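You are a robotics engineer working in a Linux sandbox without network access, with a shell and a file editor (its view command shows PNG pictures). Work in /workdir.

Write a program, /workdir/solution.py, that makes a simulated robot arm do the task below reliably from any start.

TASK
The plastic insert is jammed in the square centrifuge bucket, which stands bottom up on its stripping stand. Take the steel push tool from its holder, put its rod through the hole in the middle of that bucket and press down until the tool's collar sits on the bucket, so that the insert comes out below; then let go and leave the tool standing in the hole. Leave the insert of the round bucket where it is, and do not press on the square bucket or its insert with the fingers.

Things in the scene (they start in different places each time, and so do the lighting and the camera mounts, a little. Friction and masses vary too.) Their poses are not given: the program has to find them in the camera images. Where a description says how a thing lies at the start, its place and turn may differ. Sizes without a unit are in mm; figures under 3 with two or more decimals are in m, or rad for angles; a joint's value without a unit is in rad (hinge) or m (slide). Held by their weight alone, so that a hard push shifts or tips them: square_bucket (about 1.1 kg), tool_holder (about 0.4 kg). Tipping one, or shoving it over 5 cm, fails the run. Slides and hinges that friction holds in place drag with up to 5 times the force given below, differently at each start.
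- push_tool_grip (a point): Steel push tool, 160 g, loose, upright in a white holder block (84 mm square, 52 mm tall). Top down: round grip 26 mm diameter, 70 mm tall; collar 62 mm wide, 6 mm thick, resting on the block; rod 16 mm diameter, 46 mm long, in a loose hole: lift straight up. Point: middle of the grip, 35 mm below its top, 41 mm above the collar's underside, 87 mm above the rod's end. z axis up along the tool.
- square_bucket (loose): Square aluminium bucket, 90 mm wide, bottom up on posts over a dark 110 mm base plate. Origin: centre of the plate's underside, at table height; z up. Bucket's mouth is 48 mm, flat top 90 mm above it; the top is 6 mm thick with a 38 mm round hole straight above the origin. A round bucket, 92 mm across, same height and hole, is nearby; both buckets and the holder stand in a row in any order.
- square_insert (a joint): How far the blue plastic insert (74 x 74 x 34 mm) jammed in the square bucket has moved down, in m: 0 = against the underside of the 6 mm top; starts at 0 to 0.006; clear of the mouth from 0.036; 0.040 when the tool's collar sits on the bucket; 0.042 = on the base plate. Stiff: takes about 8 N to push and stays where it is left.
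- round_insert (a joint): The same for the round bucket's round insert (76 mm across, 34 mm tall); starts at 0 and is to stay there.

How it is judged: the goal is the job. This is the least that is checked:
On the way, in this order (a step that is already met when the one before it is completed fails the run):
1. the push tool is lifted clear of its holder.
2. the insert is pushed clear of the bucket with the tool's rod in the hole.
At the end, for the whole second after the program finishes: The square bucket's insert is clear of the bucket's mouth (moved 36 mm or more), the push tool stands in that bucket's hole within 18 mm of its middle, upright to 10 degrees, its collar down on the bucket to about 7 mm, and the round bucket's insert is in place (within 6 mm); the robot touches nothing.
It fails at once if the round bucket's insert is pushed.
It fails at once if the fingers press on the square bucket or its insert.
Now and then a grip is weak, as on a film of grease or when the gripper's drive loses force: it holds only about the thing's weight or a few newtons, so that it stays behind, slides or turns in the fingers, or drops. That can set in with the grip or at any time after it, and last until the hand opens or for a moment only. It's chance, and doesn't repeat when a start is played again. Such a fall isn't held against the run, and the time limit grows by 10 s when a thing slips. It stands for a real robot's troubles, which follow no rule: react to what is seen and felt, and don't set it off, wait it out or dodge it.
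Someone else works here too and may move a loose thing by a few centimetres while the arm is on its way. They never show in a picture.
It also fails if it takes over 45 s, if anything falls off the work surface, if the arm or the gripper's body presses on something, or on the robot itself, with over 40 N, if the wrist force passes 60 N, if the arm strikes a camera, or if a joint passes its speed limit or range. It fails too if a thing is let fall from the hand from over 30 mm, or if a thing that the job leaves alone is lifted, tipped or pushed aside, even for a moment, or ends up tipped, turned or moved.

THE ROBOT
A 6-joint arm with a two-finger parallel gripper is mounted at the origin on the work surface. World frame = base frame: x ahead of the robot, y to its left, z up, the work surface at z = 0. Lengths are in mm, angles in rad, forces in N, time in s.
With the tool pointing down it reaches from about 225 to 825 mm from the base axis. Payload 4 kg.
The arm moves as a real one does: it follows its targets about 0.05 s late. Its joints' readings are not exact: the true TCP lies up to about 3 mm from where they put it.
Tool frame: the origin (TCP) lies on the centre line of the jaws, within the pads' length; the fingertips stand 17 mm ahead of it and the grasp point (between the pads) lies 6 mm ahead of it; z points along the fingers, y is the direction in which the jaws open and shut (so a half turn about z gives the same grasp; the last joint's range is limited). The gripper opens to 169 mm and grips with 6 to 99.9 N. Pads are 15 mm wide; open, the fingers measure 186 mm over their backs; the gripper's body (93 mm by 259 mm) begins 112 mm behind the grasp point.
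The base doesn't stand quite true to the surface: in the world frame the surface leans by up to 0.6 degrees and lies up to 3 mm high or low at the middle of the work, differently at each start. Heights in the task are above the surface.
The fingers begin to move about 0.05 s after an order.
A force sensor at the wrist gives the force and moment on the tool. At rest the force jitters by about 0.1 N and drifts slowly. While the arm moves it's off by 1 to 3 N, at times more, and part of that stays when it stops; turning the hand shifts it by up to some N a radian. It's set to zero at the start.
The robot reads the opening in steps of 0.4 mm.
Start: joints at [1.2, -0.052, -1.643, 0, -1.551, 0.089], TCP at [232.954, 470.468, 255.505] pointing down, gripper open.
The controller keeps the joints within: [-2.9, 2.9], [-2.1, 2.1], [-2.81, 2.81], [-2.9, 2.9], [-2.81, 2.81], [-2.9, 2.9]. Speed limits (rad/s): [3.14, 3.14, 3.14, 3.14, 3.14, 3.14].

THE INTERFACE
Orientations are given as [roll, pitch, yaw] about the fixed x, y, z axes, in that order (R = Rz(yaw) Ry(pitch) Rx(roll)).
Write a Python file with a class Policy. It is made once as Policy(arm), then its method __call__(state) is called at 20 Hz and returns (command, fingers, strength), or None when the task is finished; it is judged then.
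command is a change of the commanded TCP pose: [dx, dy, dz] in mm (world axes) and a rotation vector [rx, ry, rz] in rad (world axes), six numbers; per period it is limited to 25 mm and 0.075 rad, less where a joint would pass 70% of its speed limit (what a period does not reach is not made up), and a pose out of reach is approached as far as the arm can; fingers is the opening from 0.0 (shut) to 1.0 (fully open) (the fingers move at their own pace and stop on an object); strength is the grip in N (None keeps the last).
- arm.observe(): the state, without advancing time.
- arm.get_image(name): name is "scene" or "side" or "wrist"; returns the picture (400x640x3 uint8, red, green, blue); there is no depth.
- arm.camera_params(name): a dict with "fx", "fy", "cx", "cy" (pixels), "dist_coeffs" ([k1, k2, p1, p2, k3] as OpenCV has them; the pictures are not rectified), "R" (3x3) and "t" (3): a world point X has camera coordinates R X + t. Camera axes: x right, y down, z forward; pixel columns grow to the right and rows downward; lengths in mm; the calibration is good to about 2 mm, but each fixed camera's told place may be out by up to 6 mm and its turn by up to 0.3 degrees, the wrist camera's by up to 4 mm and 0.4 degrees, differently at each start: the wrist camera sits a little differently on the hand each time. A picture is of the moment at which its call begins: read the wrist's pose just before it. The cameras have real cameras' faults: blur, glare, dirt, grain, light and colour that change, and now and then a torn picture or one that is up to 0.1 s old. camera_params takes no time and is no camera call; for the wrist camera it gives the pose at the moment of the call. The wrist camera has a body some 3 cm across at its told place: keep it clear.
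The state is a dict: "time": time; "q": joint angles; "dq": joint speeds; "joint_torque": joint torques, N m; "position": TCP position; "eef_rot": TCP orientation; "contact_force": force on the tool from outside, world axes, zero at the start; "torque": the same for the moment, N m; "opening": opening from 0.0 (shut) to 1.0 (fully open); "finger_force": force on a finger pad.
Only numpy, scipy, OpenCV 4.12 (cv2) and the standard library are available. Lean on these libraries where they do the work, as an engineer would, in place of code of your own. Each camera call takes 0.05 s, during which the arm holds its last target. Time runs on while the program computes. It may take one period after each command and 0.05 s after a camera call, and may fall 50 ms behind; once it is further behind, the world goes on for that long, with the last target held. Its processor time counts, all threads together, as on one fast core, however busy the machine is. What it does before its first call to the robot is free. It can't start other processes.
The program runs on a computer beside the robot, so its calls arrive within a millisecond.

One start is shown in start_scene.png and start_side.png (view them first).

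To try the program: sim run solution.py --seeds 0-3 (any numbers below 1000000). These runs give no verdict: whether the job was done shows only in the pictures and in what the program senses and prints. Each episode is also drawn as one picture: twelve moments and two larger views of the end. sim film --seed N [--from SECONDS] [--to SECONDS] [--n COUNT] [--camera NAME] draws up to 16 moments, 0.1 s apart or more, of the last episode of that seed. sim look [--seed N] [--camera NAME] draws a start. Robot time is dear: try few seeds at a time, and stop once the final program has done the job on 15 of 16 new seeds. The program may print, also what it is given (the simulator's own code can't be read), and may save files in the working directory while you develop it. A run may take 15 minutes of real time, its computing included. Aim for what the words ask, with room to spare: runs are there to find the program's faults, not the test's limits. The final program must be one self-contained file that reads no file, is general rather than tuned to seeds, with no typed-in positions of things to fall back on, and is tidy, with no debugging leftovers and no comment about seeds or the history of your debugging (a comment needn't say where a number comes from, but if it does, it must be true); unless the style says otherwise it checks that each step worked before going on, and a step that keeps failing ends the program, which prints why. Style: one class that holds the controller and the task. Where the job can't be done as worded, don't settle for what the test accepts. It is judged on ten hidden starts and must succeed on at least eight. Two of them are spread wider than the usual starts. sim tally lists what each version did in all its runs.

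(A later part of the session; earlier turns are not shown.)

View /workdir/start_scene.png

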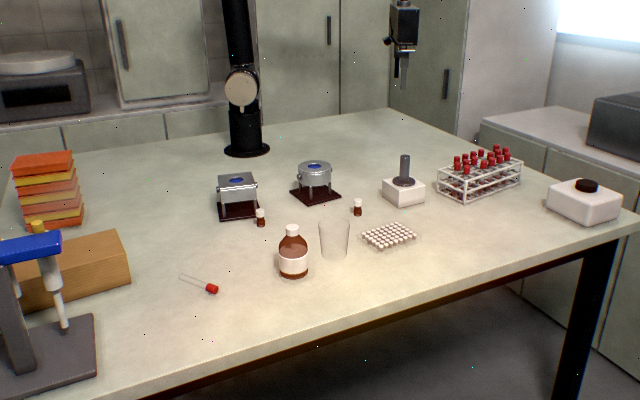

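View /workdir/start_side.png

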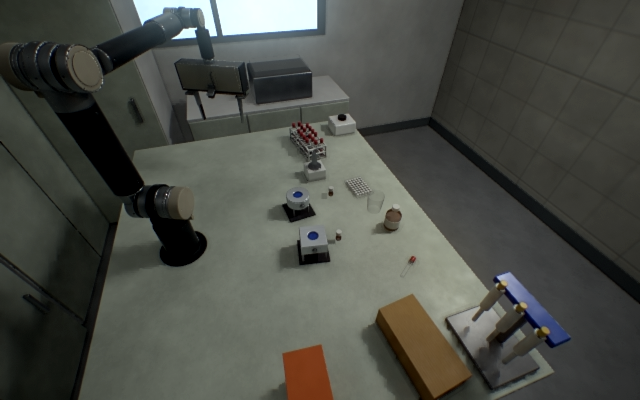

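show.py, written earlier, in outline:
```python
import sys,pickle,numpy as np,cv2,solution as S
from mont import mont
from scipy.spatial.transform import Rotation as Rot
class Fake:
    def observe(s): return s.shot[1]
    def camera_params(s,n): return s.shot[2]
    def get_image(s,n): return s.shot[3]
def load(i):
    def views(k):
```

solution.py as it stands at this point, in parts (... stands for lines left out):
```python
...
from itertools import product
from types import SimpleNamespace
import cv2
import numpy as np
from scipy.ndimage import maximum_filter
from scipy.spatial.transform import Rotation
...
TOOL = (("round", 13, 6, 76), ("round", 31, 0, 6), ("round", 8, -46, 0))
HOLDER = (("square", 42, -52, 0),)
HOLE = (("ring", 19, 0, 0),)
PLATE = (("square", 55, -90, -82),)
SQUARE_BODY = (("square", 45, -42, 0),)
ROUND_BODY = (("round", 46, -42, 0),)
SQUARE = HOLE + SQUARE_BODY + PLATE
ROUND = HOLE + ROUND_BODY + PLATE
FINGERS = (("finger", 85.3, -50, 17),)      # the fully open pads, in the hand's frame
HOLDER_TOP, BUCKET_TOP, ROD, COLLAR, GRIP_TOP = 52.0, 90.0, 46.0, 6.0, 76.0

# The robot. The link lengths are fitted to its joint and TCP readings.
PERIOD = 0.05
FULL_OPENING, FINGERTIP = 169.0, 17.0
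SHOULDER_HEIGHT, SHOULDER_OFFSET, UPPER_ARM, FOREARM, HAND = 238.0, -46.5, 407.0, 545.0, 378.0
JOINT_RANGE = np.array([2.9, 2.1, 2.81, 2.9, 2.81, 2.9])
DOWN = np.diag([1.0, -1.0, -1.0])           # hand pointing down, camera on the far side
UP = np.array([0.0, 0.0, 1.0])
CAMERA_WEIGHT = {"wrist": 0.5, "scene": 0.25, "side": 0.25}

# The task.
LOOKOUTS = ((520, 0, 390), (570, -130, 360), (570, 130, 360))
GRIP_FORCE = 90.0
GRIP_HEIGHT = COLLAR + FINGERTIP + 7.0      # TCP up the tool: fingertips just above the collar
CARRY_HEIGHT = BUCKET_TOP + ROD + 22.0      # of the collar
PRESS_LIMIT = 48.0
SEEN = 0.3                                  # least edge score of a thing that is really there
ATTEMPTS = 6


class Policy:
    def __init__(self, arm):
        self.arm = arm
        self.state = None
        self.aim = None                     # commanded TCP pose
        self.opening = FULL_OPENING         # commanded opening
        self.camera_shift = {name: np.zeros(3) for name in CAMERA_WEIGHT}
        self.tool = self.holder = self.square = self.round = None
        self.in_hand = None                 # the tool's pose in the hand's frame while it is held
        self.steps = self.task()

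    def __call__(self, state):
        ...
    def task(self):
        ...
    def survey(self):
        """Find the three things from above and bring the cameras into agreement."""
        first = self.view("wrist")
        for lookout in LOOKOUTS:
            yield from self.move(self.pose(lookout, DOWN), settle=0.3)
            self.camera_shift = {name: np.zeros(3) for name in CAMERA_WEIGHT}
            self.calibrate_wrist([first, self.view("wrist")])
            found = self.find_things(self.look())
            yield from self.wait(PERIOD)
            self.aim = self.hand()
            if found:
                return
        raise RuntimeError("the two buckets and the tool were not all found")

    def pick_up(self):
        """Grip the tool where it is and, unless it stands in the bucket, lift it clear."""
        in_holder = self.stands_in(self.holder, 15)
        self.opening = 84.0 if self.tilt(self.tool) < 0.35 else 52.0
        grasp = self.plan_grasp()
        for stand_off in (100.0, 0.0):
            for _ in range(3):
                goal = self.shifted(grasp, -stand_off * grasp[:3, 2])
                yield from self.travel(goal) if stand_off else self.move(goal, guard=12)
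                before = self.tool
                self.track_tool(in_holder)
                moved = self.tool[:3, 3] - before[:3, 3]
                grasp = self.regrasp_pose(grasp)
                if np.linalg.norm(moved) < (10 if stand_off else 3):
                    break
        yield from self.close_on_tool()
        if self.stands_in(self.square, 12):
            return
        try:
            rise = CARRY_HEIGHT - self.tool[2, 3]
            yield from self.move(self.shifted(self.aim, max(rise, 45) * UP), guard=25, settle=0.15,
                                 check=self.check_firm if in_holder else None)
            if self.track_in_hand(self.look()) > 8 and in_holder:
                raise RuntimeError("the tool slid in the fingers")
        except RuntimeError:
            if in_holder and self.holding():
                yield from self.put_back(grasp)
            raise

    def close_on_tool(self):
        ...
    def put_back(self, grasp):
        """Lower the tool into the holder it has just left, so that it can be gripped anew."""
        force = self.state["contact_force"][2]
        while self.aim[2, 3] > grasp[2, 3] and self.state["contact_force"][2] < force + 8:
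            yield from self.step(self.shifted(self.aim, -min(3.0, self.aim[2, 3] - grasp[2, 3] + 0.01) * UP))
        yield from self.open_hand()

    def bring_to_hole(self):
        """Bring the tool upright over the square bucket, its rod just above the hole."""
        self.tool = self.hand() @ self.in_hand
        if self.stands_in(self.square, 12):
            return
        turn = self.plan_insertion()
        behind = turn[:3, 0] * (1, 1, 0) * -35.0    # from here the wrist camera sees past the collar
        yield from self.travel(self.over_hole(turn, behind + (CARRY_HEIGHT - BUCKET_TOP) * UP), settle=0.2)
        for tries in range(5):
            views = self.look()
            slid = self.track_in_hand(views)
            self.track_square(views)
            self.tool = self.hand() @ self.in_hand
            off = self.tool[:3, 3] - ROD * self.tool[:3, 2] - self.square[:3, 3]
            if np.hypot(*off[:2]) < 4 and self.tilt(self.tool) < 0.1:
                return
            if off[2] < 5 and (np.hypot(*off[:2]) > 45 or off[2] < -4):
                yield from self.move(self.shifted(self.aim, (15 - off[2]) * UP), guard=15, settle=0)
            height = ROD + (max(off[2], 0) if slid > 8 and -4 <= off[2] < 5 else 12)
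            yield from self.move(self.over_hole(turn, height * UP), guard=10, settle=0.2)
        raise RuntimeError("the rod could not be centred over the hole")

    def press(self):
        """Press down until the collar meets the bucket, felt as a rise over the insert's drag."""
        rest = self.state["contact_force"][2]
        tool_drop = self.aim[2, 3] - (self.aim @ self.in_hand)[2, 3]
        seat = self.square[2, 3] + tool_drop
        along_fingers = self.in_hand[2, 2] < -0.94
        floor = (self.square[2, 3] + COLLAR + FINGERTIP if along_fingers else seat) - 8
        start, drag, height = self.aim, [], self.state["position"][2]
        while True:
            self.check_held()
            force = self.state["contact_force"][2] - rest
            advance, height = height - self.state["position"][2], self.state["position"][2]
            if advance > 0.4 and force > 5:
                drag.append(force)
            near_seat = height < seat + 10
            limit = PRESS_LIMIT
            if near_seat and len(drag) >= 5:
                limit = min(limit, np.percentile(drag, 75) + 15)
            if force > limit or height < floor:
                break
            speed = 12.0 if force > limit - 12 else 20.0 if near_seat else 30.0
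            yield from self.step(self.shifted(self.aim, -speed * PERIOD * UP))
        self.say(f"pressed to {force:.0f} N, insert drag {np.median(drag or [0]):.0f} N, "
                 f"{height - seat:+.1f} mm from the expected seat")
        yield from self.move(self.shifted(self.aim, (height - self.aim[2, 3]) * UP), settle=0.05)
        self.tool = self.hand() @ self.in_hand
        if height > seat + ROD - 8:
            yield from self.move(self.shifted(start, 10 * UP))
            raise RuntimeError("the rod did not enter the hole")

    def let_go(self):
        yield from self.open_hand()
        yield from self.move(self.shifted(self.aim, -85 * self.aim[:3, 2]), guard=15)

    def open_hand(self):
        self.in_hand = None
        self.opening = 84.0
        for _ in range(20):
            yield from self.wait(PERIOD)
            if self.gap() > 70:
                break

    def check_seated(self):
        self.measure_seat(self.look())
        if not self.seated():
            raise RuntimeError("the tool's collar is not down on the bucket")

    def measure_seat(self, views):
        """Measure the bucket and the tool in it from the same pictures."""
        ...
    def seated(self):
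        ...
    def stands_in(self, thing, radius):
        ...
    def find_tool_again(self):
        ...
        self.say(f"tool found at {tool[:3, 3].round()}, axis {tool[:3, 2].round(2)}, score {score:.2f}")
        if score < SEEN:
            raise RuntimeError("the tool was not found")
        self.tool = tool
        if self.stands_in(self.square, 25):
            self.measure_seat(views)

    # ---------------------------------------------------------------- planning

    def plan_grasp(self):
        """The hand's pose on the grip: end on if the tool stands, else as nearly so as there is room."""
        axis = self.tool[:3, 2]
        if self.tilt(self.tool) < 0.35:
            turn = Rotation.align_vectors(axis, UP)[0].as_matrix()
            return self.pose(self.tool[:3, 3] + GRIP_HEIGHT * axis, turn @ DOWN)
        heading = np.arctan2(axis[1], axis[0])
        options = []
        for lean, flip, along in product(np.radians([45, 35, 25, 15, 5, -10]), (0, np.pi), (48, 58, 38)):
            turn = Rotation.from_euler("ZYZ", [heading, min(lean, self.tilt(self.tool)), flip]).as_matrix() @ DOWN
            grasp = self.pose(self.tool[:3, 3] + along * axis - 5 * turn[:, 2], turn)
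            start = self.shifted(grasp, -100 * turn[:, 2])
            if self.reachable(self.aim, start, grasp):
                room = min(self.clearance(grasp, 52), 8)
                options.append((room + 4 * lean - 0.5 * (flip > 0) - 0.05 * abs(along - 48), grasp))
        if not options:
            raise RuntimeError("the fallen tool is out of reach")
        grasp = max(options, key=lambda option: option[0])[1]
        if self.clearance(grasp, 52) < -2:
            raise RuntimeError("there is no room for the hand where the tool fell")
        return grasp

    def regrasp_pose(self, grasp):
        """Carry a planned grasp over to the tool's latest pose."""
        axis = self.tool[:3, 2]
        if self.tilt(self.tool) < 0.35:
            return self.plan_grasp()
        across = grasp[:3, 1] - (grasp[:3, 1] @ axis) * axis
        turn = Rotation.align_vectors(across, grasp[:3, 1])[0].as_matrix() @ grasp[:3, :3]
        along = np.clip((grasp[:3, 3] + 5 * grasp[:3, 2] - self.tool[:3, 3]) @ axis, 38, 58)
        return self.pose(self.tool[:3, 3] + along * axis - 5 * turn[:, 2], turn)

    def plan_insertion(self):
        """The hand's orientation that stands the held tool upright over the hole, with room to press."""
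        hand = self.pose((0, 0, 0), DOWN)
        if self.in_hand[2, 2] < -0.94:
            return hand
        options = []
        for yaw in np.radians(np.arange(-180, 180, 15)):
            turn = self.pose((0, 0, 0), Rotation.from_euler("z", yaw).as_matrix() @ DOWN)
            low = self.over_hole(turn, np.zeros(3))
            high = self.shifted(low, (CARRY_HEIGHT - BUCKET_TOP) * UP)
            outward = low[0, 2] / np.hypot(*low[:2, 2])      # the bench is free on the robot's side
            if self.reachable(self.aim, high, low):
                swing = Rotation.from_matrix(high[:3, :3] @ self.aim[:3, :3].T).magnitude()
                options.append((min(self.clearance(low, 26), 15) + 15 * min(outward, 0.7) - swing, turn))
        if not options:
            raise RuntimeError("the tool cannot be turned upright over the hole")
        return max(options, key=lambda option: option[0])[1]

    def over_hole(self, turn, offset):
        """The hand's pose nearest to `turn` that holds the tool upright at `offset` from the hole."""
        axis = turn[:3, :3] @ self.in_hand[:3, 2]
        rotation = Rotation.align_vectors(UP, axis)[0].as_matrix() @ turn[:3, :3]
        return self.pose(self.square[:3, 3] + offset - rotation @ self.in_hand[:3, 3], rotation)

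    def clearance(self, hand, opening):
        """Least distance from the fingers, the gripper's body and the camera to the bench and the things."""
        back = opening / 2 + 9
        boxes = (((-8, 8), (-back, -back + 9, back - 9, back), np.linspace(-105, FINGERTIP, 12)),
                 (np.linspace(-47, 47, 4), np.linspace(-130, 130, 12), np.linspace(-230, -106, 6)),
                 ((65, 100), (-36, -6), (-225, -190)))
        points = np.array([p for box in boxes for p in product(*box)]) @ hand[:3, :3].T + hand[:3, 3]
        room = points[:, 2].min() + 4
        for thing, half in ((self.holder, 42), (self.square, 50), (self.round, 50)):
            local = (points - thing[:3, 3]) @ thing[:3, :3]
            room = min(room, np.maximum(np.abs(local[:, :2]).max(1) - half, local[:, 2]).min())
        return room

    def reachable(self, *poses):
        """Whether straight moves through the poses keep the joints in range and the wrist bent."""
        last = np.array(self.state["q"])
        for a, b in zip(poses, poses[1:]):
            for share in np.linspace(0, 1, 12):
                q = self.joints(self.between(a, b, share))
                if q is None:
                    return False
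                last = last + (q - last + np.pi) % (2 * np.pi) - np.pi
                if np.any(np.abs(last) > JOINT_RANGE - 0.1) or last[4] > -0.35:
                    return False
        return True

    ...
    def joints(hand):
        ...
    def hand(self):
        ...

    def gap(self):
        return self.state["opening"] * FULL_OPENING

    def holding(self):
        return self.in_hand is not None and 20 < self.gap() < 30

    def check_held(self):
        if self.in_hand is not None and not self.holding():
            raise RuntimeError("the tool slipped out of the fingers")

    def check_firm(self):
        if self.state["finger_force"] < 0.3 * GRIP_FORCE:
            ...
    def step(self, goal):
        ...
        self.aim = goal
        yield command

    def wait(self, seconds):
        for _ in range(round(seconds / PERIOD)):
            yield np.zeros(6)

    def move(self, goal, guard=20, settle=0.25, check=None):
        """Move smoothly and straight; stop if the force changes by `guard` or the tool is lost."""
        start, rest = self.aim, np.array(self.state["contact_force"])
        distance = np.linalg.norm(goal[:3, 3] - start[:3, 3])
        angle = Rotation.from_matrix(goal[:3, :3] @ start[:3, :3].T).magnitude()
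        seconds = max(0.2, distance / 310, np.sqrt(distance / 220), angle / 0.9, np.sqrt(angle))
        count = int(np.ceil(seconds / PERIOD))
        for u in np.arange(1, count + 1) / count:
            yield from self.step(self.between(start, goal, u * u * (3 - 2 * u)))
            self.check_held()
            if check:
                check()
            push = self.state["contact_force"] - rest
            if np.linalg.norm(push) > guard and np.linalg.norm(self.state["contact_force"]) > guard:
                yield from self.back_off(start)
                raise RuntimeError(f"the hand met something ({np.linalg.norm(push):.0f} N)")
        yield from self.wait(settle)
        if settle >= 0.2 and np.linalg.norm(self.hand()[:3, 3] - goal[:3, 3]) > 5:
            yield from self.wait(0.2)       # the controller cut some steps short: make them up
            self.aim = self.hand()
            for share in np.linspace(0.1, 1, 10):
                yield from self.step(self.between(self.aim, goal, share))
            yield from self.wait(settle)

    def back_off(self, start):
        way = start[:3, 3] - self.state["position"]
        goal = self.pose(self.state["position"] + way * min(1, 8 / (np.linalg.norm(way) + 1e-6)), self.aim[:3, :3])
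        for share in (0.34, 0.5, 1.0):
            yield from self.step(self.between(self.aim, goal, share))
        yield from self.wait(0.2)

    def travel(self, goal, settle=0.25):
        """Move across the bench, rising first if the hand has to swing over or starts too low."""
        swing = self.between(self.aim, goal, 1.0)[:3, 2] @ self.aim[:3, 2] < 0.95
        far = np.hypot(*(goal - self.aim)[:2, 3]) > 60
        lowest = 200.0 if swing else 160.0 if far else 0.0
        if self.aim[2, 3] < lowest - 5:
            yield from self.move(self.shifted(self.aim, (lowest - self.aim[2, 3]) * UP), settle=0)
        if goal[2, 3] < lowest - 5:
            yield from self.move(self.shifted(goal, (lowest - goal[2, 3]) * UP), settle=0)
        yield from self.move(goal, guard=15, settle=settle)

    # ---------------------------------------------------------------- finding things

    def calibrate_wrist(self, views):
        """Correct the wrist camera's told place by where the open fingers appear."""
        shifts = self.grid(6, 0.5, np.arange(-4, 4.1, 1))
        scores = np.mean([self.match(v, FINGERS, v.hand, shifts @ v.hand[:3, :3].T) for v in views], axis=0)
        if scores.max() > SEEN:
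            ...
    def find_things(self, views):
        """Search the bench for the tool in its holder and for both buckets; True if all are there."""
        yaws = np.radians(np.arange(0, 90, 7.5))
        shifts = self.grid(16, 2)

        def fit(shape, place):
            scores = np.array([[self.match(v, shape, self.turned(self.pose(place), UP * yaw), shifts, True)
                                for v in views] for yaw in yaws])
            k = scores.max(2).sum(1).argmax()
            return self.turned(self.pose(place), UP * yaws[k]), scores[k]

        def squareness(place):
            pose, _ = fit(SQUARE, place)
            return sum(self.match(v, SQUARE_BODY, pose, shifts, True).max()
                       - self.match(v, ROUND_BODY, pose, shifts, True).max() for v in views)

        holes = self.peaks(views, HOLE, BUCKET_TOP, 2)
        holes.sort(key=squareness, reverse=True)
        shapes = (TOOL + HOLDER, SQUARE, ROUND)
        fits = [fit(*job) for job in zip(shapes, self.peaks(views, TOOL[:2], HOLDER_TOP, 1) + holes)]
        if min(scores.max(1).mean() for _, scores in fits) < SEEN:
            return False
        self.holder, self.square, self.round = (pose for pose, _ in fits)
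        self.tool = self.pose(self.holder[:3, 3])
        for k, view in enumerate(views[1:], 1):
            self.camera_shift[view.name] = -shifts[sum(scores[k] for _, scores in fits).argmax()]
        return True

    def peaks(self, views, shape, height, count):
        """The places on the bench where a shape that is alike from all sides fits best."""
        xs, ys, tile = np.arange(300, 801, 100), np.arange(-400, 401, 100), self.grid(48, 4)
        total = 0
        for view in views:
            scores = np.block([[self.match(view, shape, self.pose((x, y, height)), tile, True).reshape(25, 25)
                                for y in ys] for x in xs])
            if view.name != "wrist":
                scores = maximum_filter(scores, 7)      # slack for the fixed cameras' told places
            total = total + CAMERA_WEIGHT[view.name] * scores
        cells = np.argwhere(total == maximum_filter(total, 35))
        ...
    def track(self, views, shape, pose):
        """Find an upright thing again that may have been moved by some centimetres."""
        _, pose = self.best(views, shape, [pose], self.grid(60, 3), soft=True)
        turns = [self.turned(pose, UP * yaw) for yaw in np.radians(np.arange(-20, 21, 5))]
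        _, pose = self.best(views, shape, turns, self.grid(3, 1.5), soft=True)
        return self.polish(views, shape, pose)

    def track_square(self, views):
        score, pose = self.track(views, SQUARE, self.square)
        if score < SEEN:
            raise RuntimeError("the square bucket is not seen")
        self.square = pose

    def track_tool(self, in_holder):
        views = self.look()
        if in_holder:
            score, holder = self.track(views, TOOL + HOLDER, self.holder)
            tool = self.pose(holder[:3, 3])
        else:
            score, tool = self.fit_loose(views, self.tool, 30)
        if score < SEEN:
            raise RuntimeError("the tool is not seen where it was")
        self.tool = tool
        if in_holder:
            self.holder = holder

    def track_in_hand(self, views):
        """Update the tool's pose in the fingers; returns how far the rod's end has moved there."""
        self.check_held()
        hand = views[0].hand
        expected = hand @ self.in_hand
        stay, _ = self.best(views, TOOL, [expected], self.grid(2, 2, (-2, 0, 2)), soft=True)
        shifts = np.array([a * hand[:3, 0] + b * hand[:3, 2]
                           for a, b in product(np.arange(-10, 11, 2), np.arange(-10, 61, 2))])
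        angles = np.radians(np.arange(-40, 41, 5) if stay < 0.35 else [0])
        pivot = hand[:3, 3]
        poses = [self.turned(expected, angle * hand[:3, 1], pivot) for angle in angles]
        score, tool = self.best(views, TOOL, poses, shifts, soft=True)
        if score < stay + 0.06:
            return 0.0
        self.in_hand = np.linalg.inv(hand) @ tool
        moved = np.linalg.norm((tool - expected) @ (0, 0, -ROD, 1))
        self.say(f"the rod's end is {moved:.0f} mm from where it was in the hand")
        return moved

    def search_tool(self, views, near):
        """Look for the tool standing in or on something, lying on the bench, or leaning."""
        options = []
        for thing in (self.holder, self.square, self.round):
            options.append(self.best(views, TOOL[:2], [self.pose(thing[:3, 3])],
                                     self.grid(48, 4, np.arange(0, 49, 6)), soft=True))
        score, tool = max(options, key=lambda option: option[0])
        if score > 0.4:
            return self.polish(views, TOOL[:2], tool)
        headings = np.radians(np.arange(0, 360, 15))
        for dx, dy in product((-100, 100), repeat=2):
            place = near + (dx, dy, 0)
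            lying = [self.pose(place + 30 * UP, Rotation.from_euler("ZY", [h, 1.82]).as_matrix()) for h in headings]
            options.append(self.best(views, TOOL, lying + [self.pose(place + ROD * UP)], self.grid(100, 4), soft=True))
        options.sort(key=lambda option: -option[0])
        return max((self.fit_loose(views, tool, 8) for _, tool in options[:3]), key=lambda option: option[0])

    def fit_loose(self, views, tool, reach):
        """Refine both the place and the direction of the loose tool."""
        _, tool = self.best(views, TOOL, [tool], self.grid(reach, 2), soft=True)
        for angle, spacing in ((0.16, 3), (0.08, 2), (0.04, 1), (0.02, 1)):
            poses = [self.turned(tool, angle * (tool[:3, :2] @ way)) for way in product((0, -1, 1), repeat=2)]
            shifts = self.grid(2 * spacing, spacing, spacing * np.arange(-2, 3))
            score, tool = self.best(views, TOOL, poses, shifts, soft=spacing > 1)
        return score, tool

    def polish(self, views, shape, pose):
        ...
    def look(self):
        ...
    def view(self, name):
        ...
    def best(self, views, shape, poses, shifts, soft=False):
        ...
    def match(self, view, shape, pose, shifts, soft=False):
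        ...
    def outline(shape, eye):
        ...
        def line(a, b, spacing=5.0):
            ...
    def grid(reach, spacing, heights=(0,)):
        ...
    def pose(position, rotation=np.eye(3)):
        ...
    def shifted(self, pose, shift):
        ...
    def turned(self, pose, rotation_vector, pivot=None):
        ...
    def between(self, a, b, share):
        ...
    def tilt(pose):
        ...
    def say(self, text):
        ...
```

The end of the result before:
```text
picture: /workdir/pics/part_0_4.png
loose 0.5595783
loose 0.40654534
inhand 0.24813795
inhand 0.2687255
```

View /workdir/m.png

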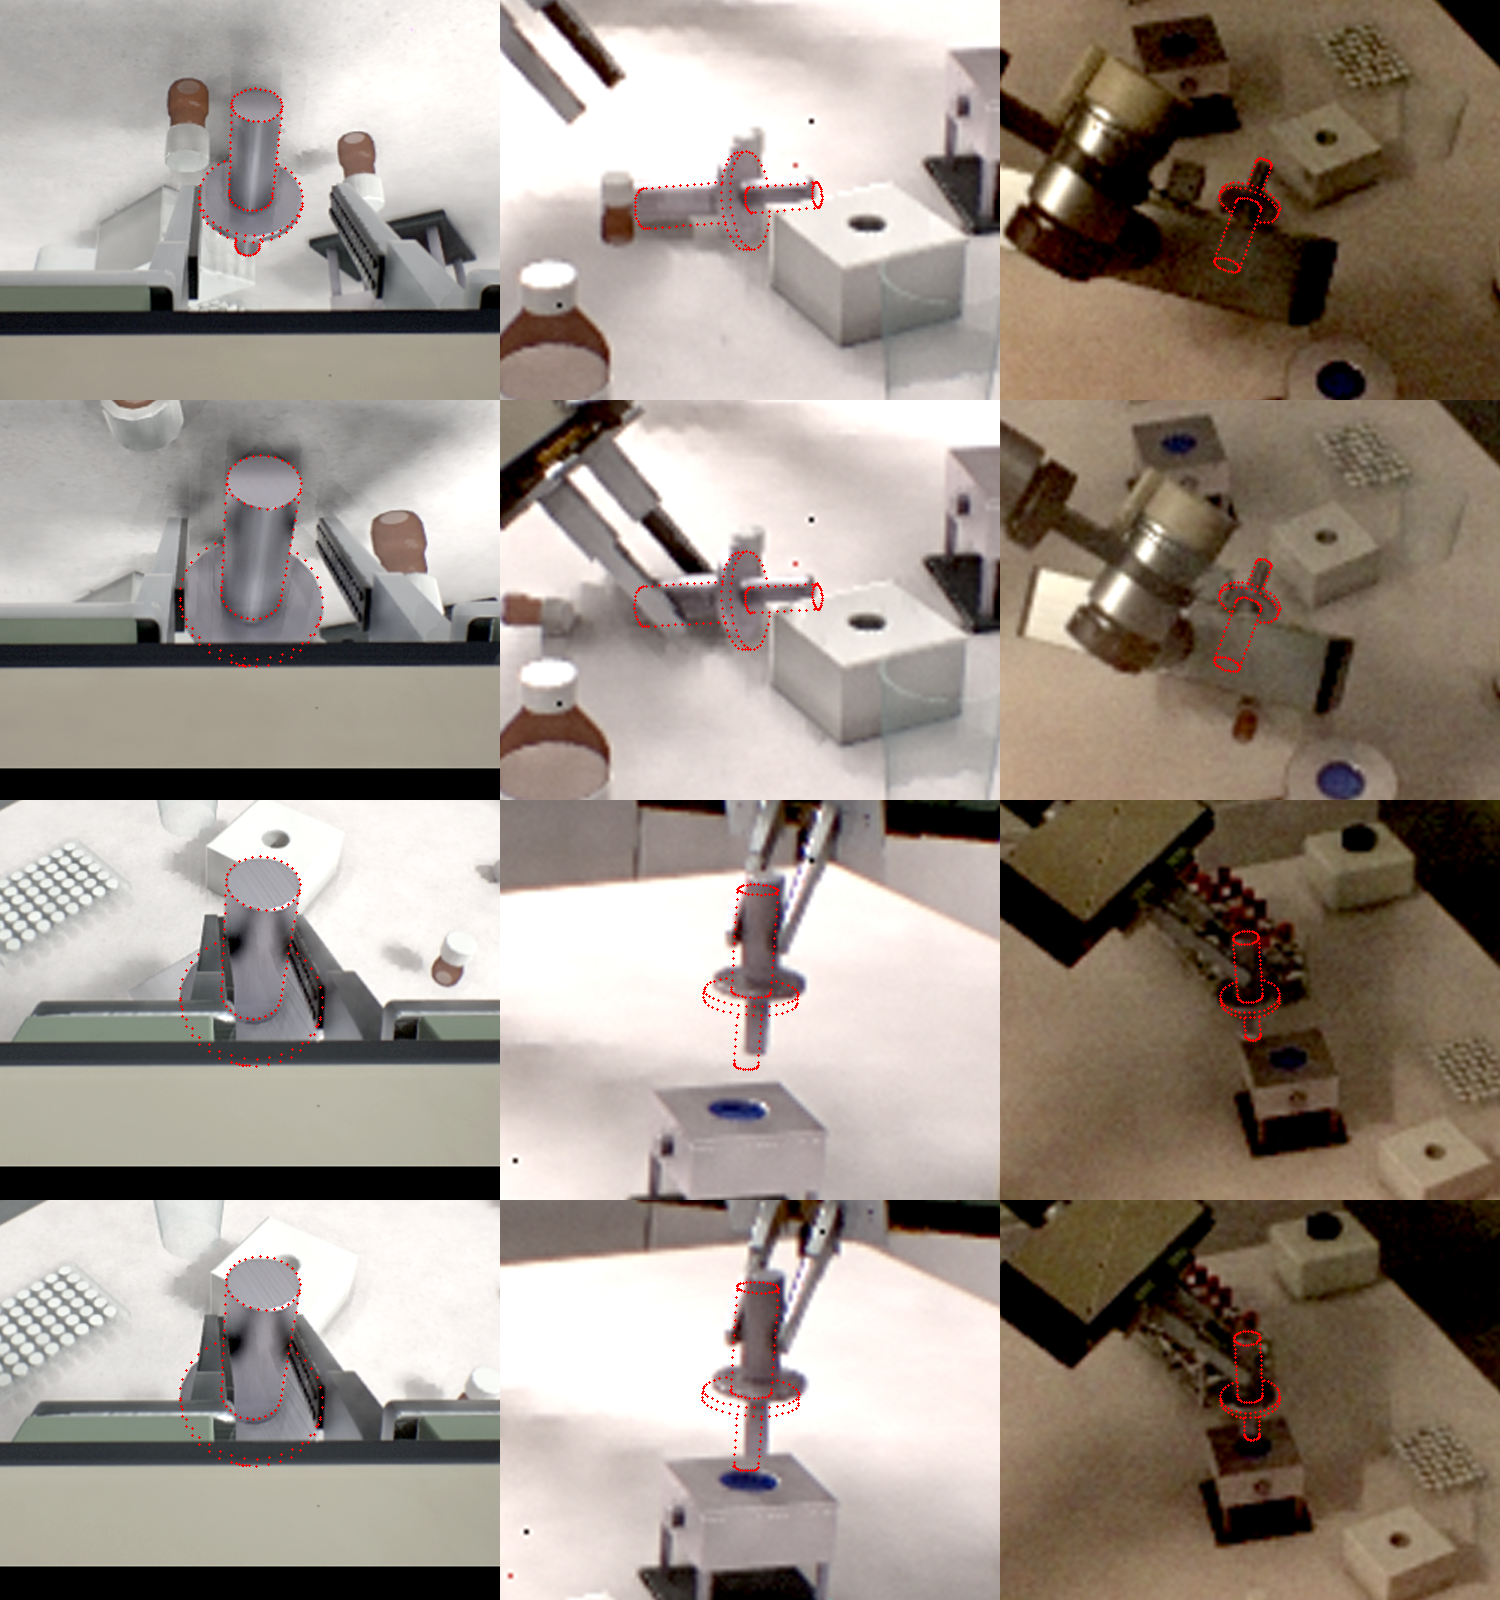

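```bash
cd /workdir; cat > t5.py <<'E'
from show import *
import glob,itertools
from scipy.ndimage import maximum_filter
np.set_printoptions(precision=2,suppress=True,linewidth=200)
o=[]
VIAL=(("round",10,0,30),("round",10,32,46))
for i in (2326,21078,95354,37814):
    D,P,views=load(i);vs=views(5)
    pl=P.peaks(vs,VIAL,0,5)
    for p in pl:
        r=[]
        for rb,h0,rc,h1,h2 in itertools.product((10,11,12),(24,28),(9,10,11),(30,33,36),(42,45,48)):
            if p is not pl[0] : break
            sh=(("round",rb,0,h0),("round",rc,h1,h2));r.append((round(float(P.best(vs,sh,[P.pose(p)],P.grid(4,1))[0]),2),rb,h0,rc,h1,h2))
        s,ps=P.best(vs,VIAL,[P.pose(p)],P.grid(6,1));print(i,p,round(s,2),sorted(r)[-3:])
        if p is pl[0]: o+=pic(P,vs,[(VIAL,ps)])
mont(o,'m.png',3)
E
python3 t5.py
```

View /workdir/m.png

```text
2326 [476  80   0] 0.75 [(0.75, 10, 28, 11, 36, 42), (0.76, 10, 28, 11, 33, 45), (0.76, 10, 28, 11, 36, 45)]
2326 [492 -84   0] 0.53 []
2326 [696  92   0] 0.37 []
2326 [616 -40   0] 0.15 []
2326 [544 408   0] 0.17 []
21078 [ 568 -168    0] 0.66 [(0.65, 10, 28, 11, 30, 42), (0.65, 10, 28, 11, 33, 42), (0.65, 10, 28, 11, 36, 42)]
21078 [608 136   0] 0.48 []
21078 [652 -36   0] 0.25 []
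21078 [624 424   0] 0.22 []
21078 [356 256   0] 0.29 []
95354 [ 576 -120    0] 0.59 [(0.56, 10, 28, 11, 33, 42), (0.57, 10, 28, 10, 30, 45), (0.57, 10, 28, 10, 33, 45)]
95354 [548 152   0] 0.41 []
95354 [496  48   0] 0.27 []
95354 [ 572 -228    0] 0.24 []
95354 [628 428   0] 0.18 []
37814 [ 524 -104    0] 0.59 [(0.55, 10, 28, 11, 33, 45), (0.57, 10, 28, 10, 33, 45), (0.57, 10, 28, 10, 33, 48)]
37814 [592 108   0] 0.56 []
37814 [504 100   0] 0.35 []
37814 [436 -48   0] 0.21 []
37814 [ 556 -296    0] 0.24 []
```

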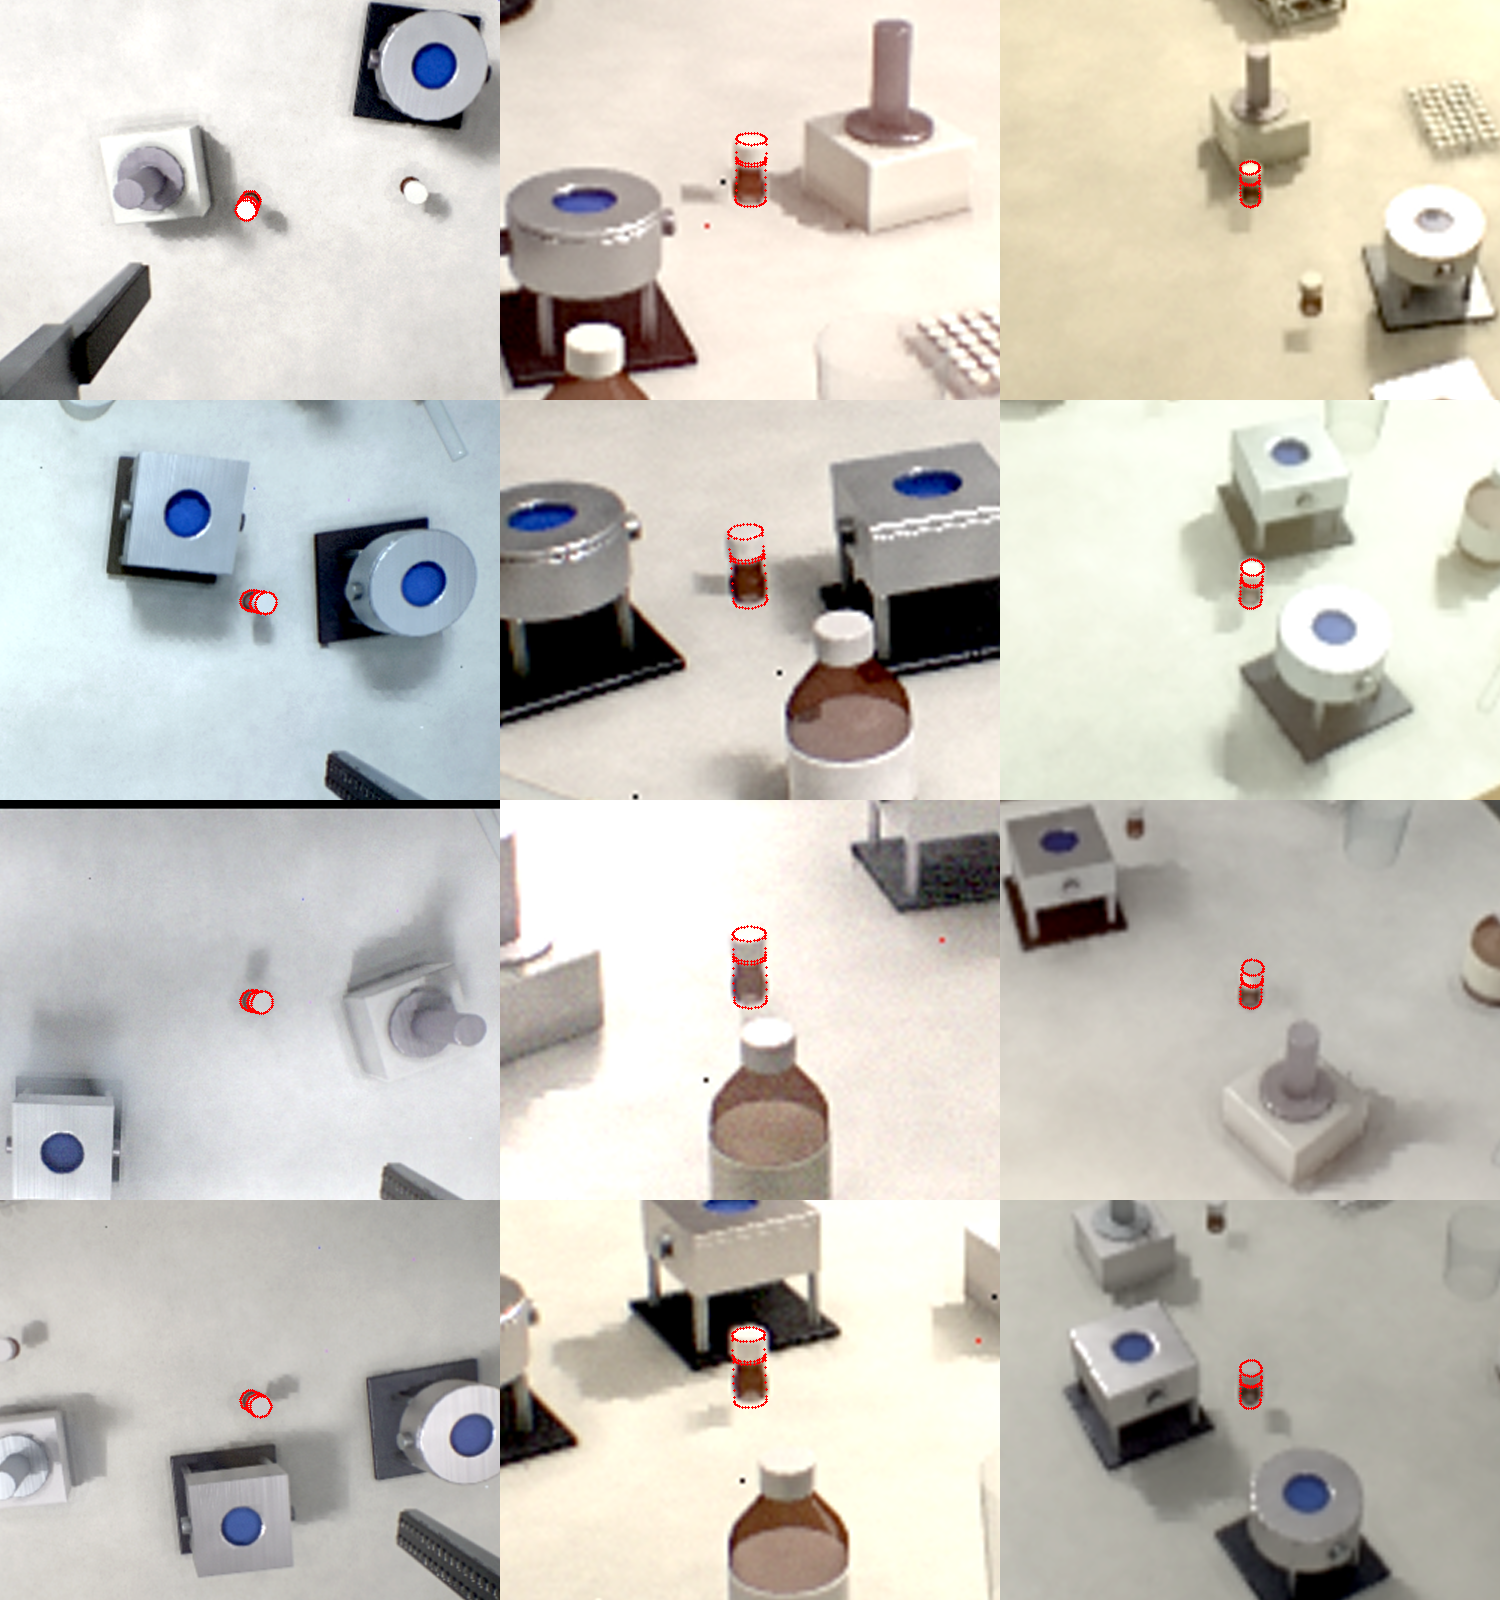

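```bash
cd /workdir; python3 - <<'E'
s=open('solution.py').read()
def rep(a,b):
    global s
    assert s.count(a)==1,(s.count(a),a)
    s=s.replace(a,b)
def between(a,b,new):
    global s
    i=s.index(a);j=s.index(b,i);s=s[:i]+new+s[j:]
rep('''FINGERS = (''','''VIAL = (("round", 10, 0, 28), ("round", 11, 33, 45))    # small bystanders; origin on the bench
FINGERS = (''')
rep('''PRESS_LIMIT =''','''WIDE_OPENING, NARROW_OPENING = 84.0, 44.0   # around the standing and the fallen tool
PRESS_LIMIT =''')
rep('''        self.in_hand = None                 #''','''        self.survey_views, self.vials = [], []
        self.in_hand = None                 #''')
rep('''            found = self.find_things(self.look())
''','''            self.survey_views = self.look()
            found = self.find_things(self.survey_views)
''')
between('''        self.opening = 84.0 if''','''        yield from self.close_on_tool()''','''        self.opening = WIDE_OPENING if self.tilt(self.tool) < STANDING else NARROW_OPENING
        grasp = self.plan_grasp()
        for stand_off, tolerance in ((100.0, 10), (0.0, 3)):
            for _ in range(3):
                goal = self.shifted(grasp, -stand_off * grasp[:3, 2])
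                yield from self.travel(goal) if stand_off else self.move(goal, guard=10)
                before = self.tool
                self.track_tool(in_holder)
                grasp = self.updated_grasp(grasp)
                if np.linalg.norm((self.tool - before)[:3, 3]) < tolerance:
                    break
''')
s=s.replace('self.tilt(self.tool) < 0.35','self.tilt(self.tool) < STANDING').replace('def regrasp_pose','def updated_grasp')
rep('SEEN = 0.3 ','STANDING = 0.35                             # most tilt at which the tool is gripped end on\nSEEN = 0.3 ')
rep('''> 8 and in_holder:''','''> 5 and in_holder:''')
between('''        force = self.state["contact_force"][2]
        while self.aim''','''    def press(''','''        rest = self.state["contact_force"][2]
        while self.aim[2, 3] > grasp[2, 3] + 1 and self.state["contact_force"][2] < rest + 6:
            yield from self.step(self.shifted(self.aim, -2.0 * UP))
        yield from self.wait(0.1)
        yield from self.unload()
        yield from self.open_hand()

    def bring_to_hole(self):
        """Bring the tool upright over the square bucket, its rod just above the hole."""
        self.tool = self.hand() @ self.in_hand
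        if self.stands_in(self.square, 12):
            return
        turn = self.plan_insertion()
        goal = self.over_hole(turn, (CARRY_HEIGHT - BUCKET_TOP) * UP)
        yield from self.travel(goal, settle=0.2, bow=self.detour(goal))
        for _ in range(5):
            views = self.look()
            self.track_square(views)
            slid = self.track_in_hand(views)
            if not self.held_end_on():
                self.trim_in_hand(views)
            self.tool = self.hand() @ self.in_hand
            off = self.tool[:3, 3] - ROD * self.tool[:3, 2] - self.square[:3, 3]
            aside, above = np.hypot(*off[:2]), off[2]
            if aside < (4 if above > 0 else 11) and self.tilt(self.tool) < 0.1:
                return
            if slid > 8 and abs(above) < 5 and aside < 45 and self.tilt(self.tool) < 0.1:
                yield from self.open_hand()
                raise RuntimeError("the tool slid down onto the bucket")
            if above < 8:
                yield from self.move(self.shifted(self.aim, (15 - above) * UP), settle=0)
            yield from self.move(self.over_hole(turn, (ROD + 14) * UP), guard=10, settle=0.2)
        raise RuntimeError("the rod could not be centred over the hole")

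''')
rep('''        along_fingers = self.in_hand[2, 2] < -0.94
        floor = (self.square[2, 3] + COLLAR + FINGERTIP if along_fingers else seat) - 8
''','''        # If the grip gives way, the fingertips slide down onto the collar and press on through it.
        floor = (self.square[2, 3] + COLLAR + FINGERTIP if self.held_end_on() else seat) - 10
''')
rep('''        yield from self.move(self.shifted(self.aim, (height - self.aim[2, 3]) * UP), settle=0.05)
        self.tool = self.hand() @ self.in_hand
        if height > seat + ROD - 8:
            yield from self.move(self.shifted(start, 10 * UP))
            raise RuntimeError("the rod did not enter the hole")
''','''        yield from self.unload()
        self.tool = self.hand() @ self.in_hand
        if height > seat + ROD - 12:
            yield from self.move(self.shifted(start, 10 * UP))
            raise RuntimeError("the rod did not enter the hole")

    def unload(self):
        """Take the force off by aiming at the height where the hand has stopped."""
        spring = self.state["position"][2] - self.aim[2, 3]
        yield from self.move(self.shifted(self.aim, spring * UP), settle=0.05)
''')
rep('''        self.opening = 84.0
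        for _ in range(20):
            yield from self.wait(PERIOD)
            if self.gap() > 70:
                break
''','''        self.opening = WIDE_OPENING if self.tilt(self.tool) < STANDING else NARROW_OPENING
        for _ in range(20):
            yield from self.wait(PERIOD)
            if self.gap() > self.opening - 10:
                return
        raise RuntimeError("the fingers did not open")
''')
between('''        yield from self.open_hand()
        yield from self.move(self.shifted(self.aim, -80''','''    # ---------------------------------------------------------------- planning''','''        yield from self.open_hand()
        if self.aim[2, 3] < 240:
            yield from self.move(self.shifted(self.aim, -80 * self.aim[:3, 2]), guard=15, settle=0)
        self.opening = FULL_OPENING
        yield from self.travel(self.pose(near + (-20, 0, 290), DOWN), settle=0.3)
        views = self.look()
        self.track_square(views)
        score, tool = self.search_tool(views, near)
        self.say(f"best fit of the tool at {tool[:3, 3].round()}, "
                 f"tilted {np.degrees(self.tilt(tool)):.0f} degrees, score {score:.2f}")
        if score < SEEN:
            raise RuntimeError("the tool was not found")
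        self.tool = tool
        if self.stands_in(self.square, 25):
            self.measure_seat(views)
        elif self.tilt(tool) > STANDING:
            self.find_vials(views)

''')
between('''        for lean, flip, along in product''','''    def updated_grasp''','''        for lean, flip, along in product(np.radians([45, 35, 25, 15, 5, -10]), (0, np.pi), (36, 48, 58, 66)):
            lean = min(lean, self.tilt(self.tool))
            turn = Rotation.from_euler("ZYZ", [heading, lean, flip]).as_matrix() @ DOWN
            grasp = self.pose(self.tool[:3, 3] + along * axis - 5 * turn[:, 2], turn)
            room = self.clearance(grasp, NARROW_OPENING)
            if room > -1:
                options.append((min(room, 8) + 4 * lean - 0.1 * flip - 0.05 * abs(along - 48), grasp))
        for _, grasp in sorted(options, key=lambda option: -option[0]):
            if self.reachable(self.aim, self.shifted(grasp, -100 * grasp[:3, 2]), grasp):
                return grasp
        raise RuntimeError("there is no room for the hand where the tool fell")

''')
rep('@ axis, 38, 58)','@ axis, 36, 66)')
rep('''        hand = self.pose((0, 0, 0), DOWN)
        if self.in_hand[2, 2] < -0.94:
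            return hand
''','''        if self.held_end_on():
            return self.pose((0, 0, 0), DOWN)
''')
between('''    def clearance(''','''    def reachable''','''    def detour(self, goal):
        """How far to bow the way to `goal` so that the tool is not carried over the round bucket."""
        way, to_round = (goal - self.aim)[:2, 3], (self.round - self.aim)[:2, 3]
        share = way @ to_round / (way @ way + 1)
        if not 0.2 < share < 0.8:
            return np.zeros(3)
        normal = np.array([way[1], -way[0], 0]) / np.linalg.norm(way) * np.sign(way[1])
        beyond = normal[:2] @ to_round      # positive if the bucket is on the side away from the robot
        return normal * min(beyond - 100, 0) if beyond > -60 else normal * max(beyond + 100, 0)

    def clearance(self, hand, opening):
        """Least distance from the fingers, the gripper's body and the camera to the bench and the things."""
        fingers = [(x, side * (opening / 2 + share * (9 + 0.12 * (FINGERTIP - z))), z) for x, side, share, z
                   in product((-8, 0, 8), (-1, 1), (0, 1), np.linspace(-105, FINGERTIP, 16))]
        body = product(np.linspace(-47, 47, 5), np.linspace(-130, 130, 14), np.linspace(-230, -106, 7))
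        camera = product((65, 100), (-36, -6), (-225, -190))
        points = np.array([*fingers, *body, *camera]) @ hand[:3, :3].T + hand[:3, 3]
        room = points[:, 2].min() + 2
        for thing, half in ((self.holder, 42), (self.square, 50), (self.round, 50)):
            local = (points - thing[:3, 3]) @ thing[:3, :3]
            room = min(room, np.maximum(np.abs(local[:, :2]).max(1) - half, local[:, 2]).min())
        for vial in self.vials:
            room = min(room, np.maximum(np.hypot(*(points - vial)[:, :2].T) - 13, points[:, 2] - 47).min())
        return room

''')
rep('''    def check_held(self):''','''    def held_end_on(self):
        return -self.in_hand[2, 2] > np.cos(STANDING)

    def check_held(self):''')
rep('''settle=0.25, check=None):
        """Move smoothly and straight; stop if''','''settle=0.25, check=None, bow=np.zeros(3)):
        """Move smoothly to `goal`; stop if''')
rep('''        distance = np.linalg.norm(goal[:3, 3] - start[:3, 3])
''','''        distance = np.hypot(np.linalg.norm(goal[:3, 3] - start[:3, 3]), 1.5 * np.linalg.norm(bow))
''')
rep('distance / 310, np.sqrt(distance / 220)','distance / 315, np.sqrt(distance / 270)')
rep('''            yield from self.step(self.between(start, goal, u * u * (3 - 2 * u)))
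''','''            share = u * u * (3 - 2 * u)
            yield from self.step(self.shifted(self.between(start, goal, share), 4 * share * (1 - share) * bow))
''')
rep('def travel(self, goal, settle=0.25):','def travel(self, goal, settle=0.25, bow=np.zeros(3)):')
rep('self.between(self.aim, goal, 1.0)[:3, 2] @','goal[:3, 2] @')
between('''        if goal[2, 3] < lowest - 5:''','''    # ---------------------------------------------------------------- finding''','''        if goal[2, 3] < lowest - 5:
            yield from self.move(self.shifted(goal, (lowest - goal[2, 3]) * UP), settle=0, bow=bow)
            bow = np.zeros(3)
        yield from self.move(goal, guard=15, settle=settle, bow=bow)

''')
rep('''        holes = self.peaks(views, HOLE, BUCKET_TOP, 2)
        holes.sort(key=squareness, reverse=True)
''','''        holes = self.peaks(views, HOLE, BUCKET_TOP, 2)
        first, second = map(squareness, holes)
        if first * second >= 0:
            return False
        if second > 0:
            holes.reverse()
''')
rep('''            self.camera_shift[view.name] = -shifts[sum(scores[k] for _, scores in fits).argmax()]
        return True
''','''            self.camera_shift[view.name] = -shifts[sum(scores[k] for _, scores in fits).argmax()]
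            view.eye = view.eye + self.camera_shift[view.name]
        return True

    def find_vials(self, views):
        """The vials of the survey that still stand: the fingers must miss them when they go down low."""
        survey = self.without_things(self.survey_views)
        self.vials = []
        for place in self.peaks(survey, VIAL, 0, 4):
            then, vial = self.best(survey, VIAL, [self.pose(place)], self.grid(6, 1))
            now, _ = self.best(views, VIAL, [vial], self.grid(4, 1))
            if then > SEEN and now > 0.5 * then:
                self.vials.append(vial[:3, 3])
''')
between('''    def track_square(''','''    def track_in_hand''','''    def track_square(self, views):
        """Update the square bucket's pose, and make the fixed cameras' views agree with it exactly."""
        _, pose = self.track(views, SQUARE, self.square)
        shifts, seen = self.grid(7, 1), False
        for view in views:
            scores = self.match(view, SQUARE, pose, shifts)
            if scores.max() > 1.4 * SEEN:
                seen = True
                if view.name != "wrist":
                    view.eye = view.eye - shifts[scores.argmax()]
        if not seen:
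            raise RuntimeError("the square bucket is not seen")
        self.square = pose

    def track_tool(self, in_holder):
        views = self.look()
        if in_holder:
            score, holder = self.track(views, TOOL + HOLDER, self.holder)
            _, tool = self.best(views, TOOL[:2], [self.pose(holder[:3, 3])], self.grid(3, 0.5))
        else:
            score, tool = self.fit_loose(views, self.tool, 30)
        if score < 0.8 * SEEN:
            raise RuntimeError("the tool is not seen where it was")
        self.tool = tool
        if in_holder:
            self.holder = holder

''')
between('''    def search_tool(''','''    def fit_loose''','''    def trim_in_hand(self, views):
        """A slanted hand hides the hole from its camera: place the rod by the fixed cameras instead."""
        hand, shifts = views[0].hand, self.grid(8, 1, np.arange(-8, 9, 2))
        tool = hand @ self.in_hand
        scores = sum(self.match(view, TOOL, tool, shifts) for view in views[1:]) - 0.002 * (shifts ** 2).sum(1)
        if scores.max() > 2 * SEEN:
            self.in_hand = np.linalg.inv(hand) @ self.shifted(tool, shifts[scores.argmax()])

    def search_tool(self, views, near):
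        """Look for the tool standing in or on something, lying on the bench, or leaning, in that order."""
        views = self.without_things(views)
        things = [thing[:3, 3] for thing in (self.holder, self.square, self.round)]

        def slanted(place, tilts, count):
            return [self.pose(place, Rotation.from_euler("ZY", [2 * np.pi * k / count, tilt]).as_matrix())
                    for k in range(count) for tilt in tilts]

        def best_of(options):
            options = sorted(options, key=lambda option: -option[0])[:3]
            return max((self.fit_loose(views, tool, 8) for _, tool in options), key=lambda option: option[0])

        shifts = self.grid(48, 4, np.arange(0, 49, 6))
        score, tool = max((self.best(views, TOOL[:2], [self.pose(place)], shifts, soft=True) for place in things),
                          key=lambda option: option[0])
        if score > 1.2 * SEEN:
            return self.polish(views, TOOL[:2], tool)
        tiles = [near + (dx, dy, 0) for dx, dy in product((-100, 100), repeat=2)]
        found = best_of(self.best(views, TOOL, slanted(tile + 30 * UP, [1.82], 24) + [self.pose(tile + ROD * UP)],
                                  self.grid(100, 4), soft=True) for tile in tiles)
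        if found[0] > 1.3 * SEEN:
            return found
        place = min(things, key=lambda thing: np.hypot(*(thing - near)[:2]))
        shifts = self.grid(78, 6, np.arange(26, place[2] + 40, 8) - place[2])
        leaning = best_of(self.best(views, TOOL, slanted(place, [tilt], 16), shifts, soft=True)
                          for tilt in (0.35, 0.7, 1.05, 1.4, 1.8, 2.2))
        return max(found, leaning, key=lambda option: option[0])

    def without_things(self, views):
        """Copies of the views with the edges of the holder and the buckets rubbed out."""
        copies = []
        for view in views:
            keep = np.ones(view.sharp.shape, np.float32)
            for shape, pose in ((HOLDER, self.holder), (SQUARE, self.square), (ROUND, self.round)):
                points, _ = self.outline(shape, pose[:3, :3].T @ (view.eye - pose[:3, 3]))
                pixels = (points @ pose[:3, :3].T + pose[:3, 3] - view.eye) @ view.projection.T
                for u, v, depth in pixels[pixels[:, 2] > 50]:
                    cv2.circle(keep, (round(u / depth), round(v / depth)), 3 if view.name == "wrist" else 1, (0, 0), -1)
            copies.append(SimpleNamespace(**{**vars(view), "sharp": view.sharp * keep, "soft": view.soft * keep}))
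        return copies

''')
open('solution.py','w').write(s)
E
cat > t6.py <<'E'
from show import *
import glob,time
np.set_printoptions(precision=1,suppress=True,linewidth=200)
rng=np.random.default_rng(0)
for f in sorted(glob.glob('d/run*.pkl')):
    D,P,views=load(f[5:-4]);sh=dict(D['shift']);P.camera_shift={**sh,'scene':np.zeros(3),'side':np.zeros(3)}
    sv=views(5);ok=P.find_things(sv);P.survey_views=sv;P.find_vials(sv)
    print(f,ok,[v[:2] for v in P.vials])
    sq=[e for e in D['ev'] if e[0]=='sq']
    if not sq: continue
    # bucket from straight above with a wrong prior
    _,k,_,sc,pose=sq[-2];errs=[]
    for j in range(6):
        a=rng.uniform(0,7);P.square=P.turned(P.shifted(pose,45*np.array([np.cos(a),np.sin(a),0])),S.UP*rng.uniform(-.3,.3));P.track_square(views(k));errs.append(np.linalg.norm((P.square-pose)[:2,3]))
    # slide in the hand
    _,k,_,sc,pose=[e for e in D['ev'] if e[0]=='inhand'][-3];vs=views(k);sl=[];say=P.say;P.say=lambda t:0;P.check_held=lambda:0
    for d in (0,3,5,8,15,30):
        P.in_hand=np.linalg.inv(vs[0].hand)@P.shifted(pose,d*S.UP);sl.append(P.track_in_hand(vs))
    P.say=say
    print('    prior err',np.array(errs),'slide',np.array(sl))
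    P.square=sq[-1][4];P.measure_seat(views(sq[-1][1]))
E
OMP_NUM_THREADS=1 python3 t6.py
```

```text
d/run14502.pkl True [array([502., 118.])]
    prior err [0.2 0.3 0.4 0.3 0.2 1.4] slide [ 0.   0.   0.   0.  12.3 28.2]
 13.9 s  tool at [ 2.   1.5 -1. ] from the hole, score 0.46
d/run21078.pkl True [array([ 567., -169.]), array([607., 138.]), array([455., 237.])]
    prior err [0.2 0.2 0.3 0.2 0.2 0.2] slide [ 0.   0.   0.   0.  10.2 26.1]
 13.3 s  tool at [ 1.5  0.  -2. ] from the hole, score 0.69
d/run2326.pkl True [array([476.,  80.]), array([492., -85.]), array([696.,  91.])]
    prior err [0.3 0.1 0.2 0.3 0.2 0.2] slide [ 0.  0.  0.  0. 14. 30.]
 13.6 s  tool at [ 1.  1. -3.] from the hole, score 0.80
d/run32456.pkl True [array([610.,  96.]), array([571., -93.])]
    prior err [0.5 0.4 0.4 0.3 0.1 0.1] slide [ 0.   0.   0.   0.  10.2 26.1]
 14.4 s  tool at [ 0. -1. -4.] from the hole, score 0.58
d/run32460.pkl True [array([571.,  91.]), array([ 518., -127.])]
    prior err [0.1 0.2 0.4 0.3 0.  0.5] slide [ 0.   0.   0.   0.  11.7 26. ]
 24.2 s  tool at [ 3.  0. -1.] from the hole, score 0.60
d/run37814.pkl True [array([593., 108.]), array([ 524., -104.])]
    prior err [0.5 0.4 0.4 0.3 1.  0.4] slide [ 0.  0.  0.  0. 14. 30.]
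 13.1 s  tool at [ 2.  0. -3.] from the hole, score 0.58
d/run3834.pkl True [array([ 523., -149.]), array([550., 108.])]
    prior err [0.2 0.3 0.8 0.2 0.4 0.1] slide [ 0.  0.  0.  0. 12. 28.]
 13.1 s  tool at [ 3.5 -0.5  0. ] from the hole, score 0.53
d/run7445.pkl True [array([ 517., -141.]), array([604., 102.]), array([527., 255.])]
    prior err [0.3 0.3 0.2 0.3 0.4 0.5] slide [ 0.   0.   0.   0.   9.4 24.4]
 24.9 s  tool at [ 0.5  6.  -2. ] from the hole, score 0.64
d/run84457.pkl True [array([575., -67.]), array([505., 171.]), array([600., 385.])]
    prior err [0.3 0.4 0.3 0.5 0.4 0.1] slide [ 0.   0.   0.   0.  12.2 26.1]
 18.9 s  tool at [ 2.  1. -3.] from the hole, score 0.60
d/run8502.pkl True [array([ 590., -107.]), array([436.,  61.])]
d/run89075.pkl True [array([549.,  -2.]), array([ 550., -112.]), array([693.,   5.])]
    prior err [0.6 0.3 0.4 0.4 0.4 0.2] slide [ 0.   0.   0.   8.2 11.7 36.8]
 36.9 s  tool at [-2.   5.5  0. ] from the hole, score 0.58
d/run95354.pkl True [array([ 576., -118.]), array([550., 152.])]
    prior err [0.1 0.5 0.4 0.4 0.5 0.3] slide [ 0.  0.  0.  8. 16. 30.]
 13.4 s  tool at [ 2.   0.5 -4. ] from the hole, score 0.54
```

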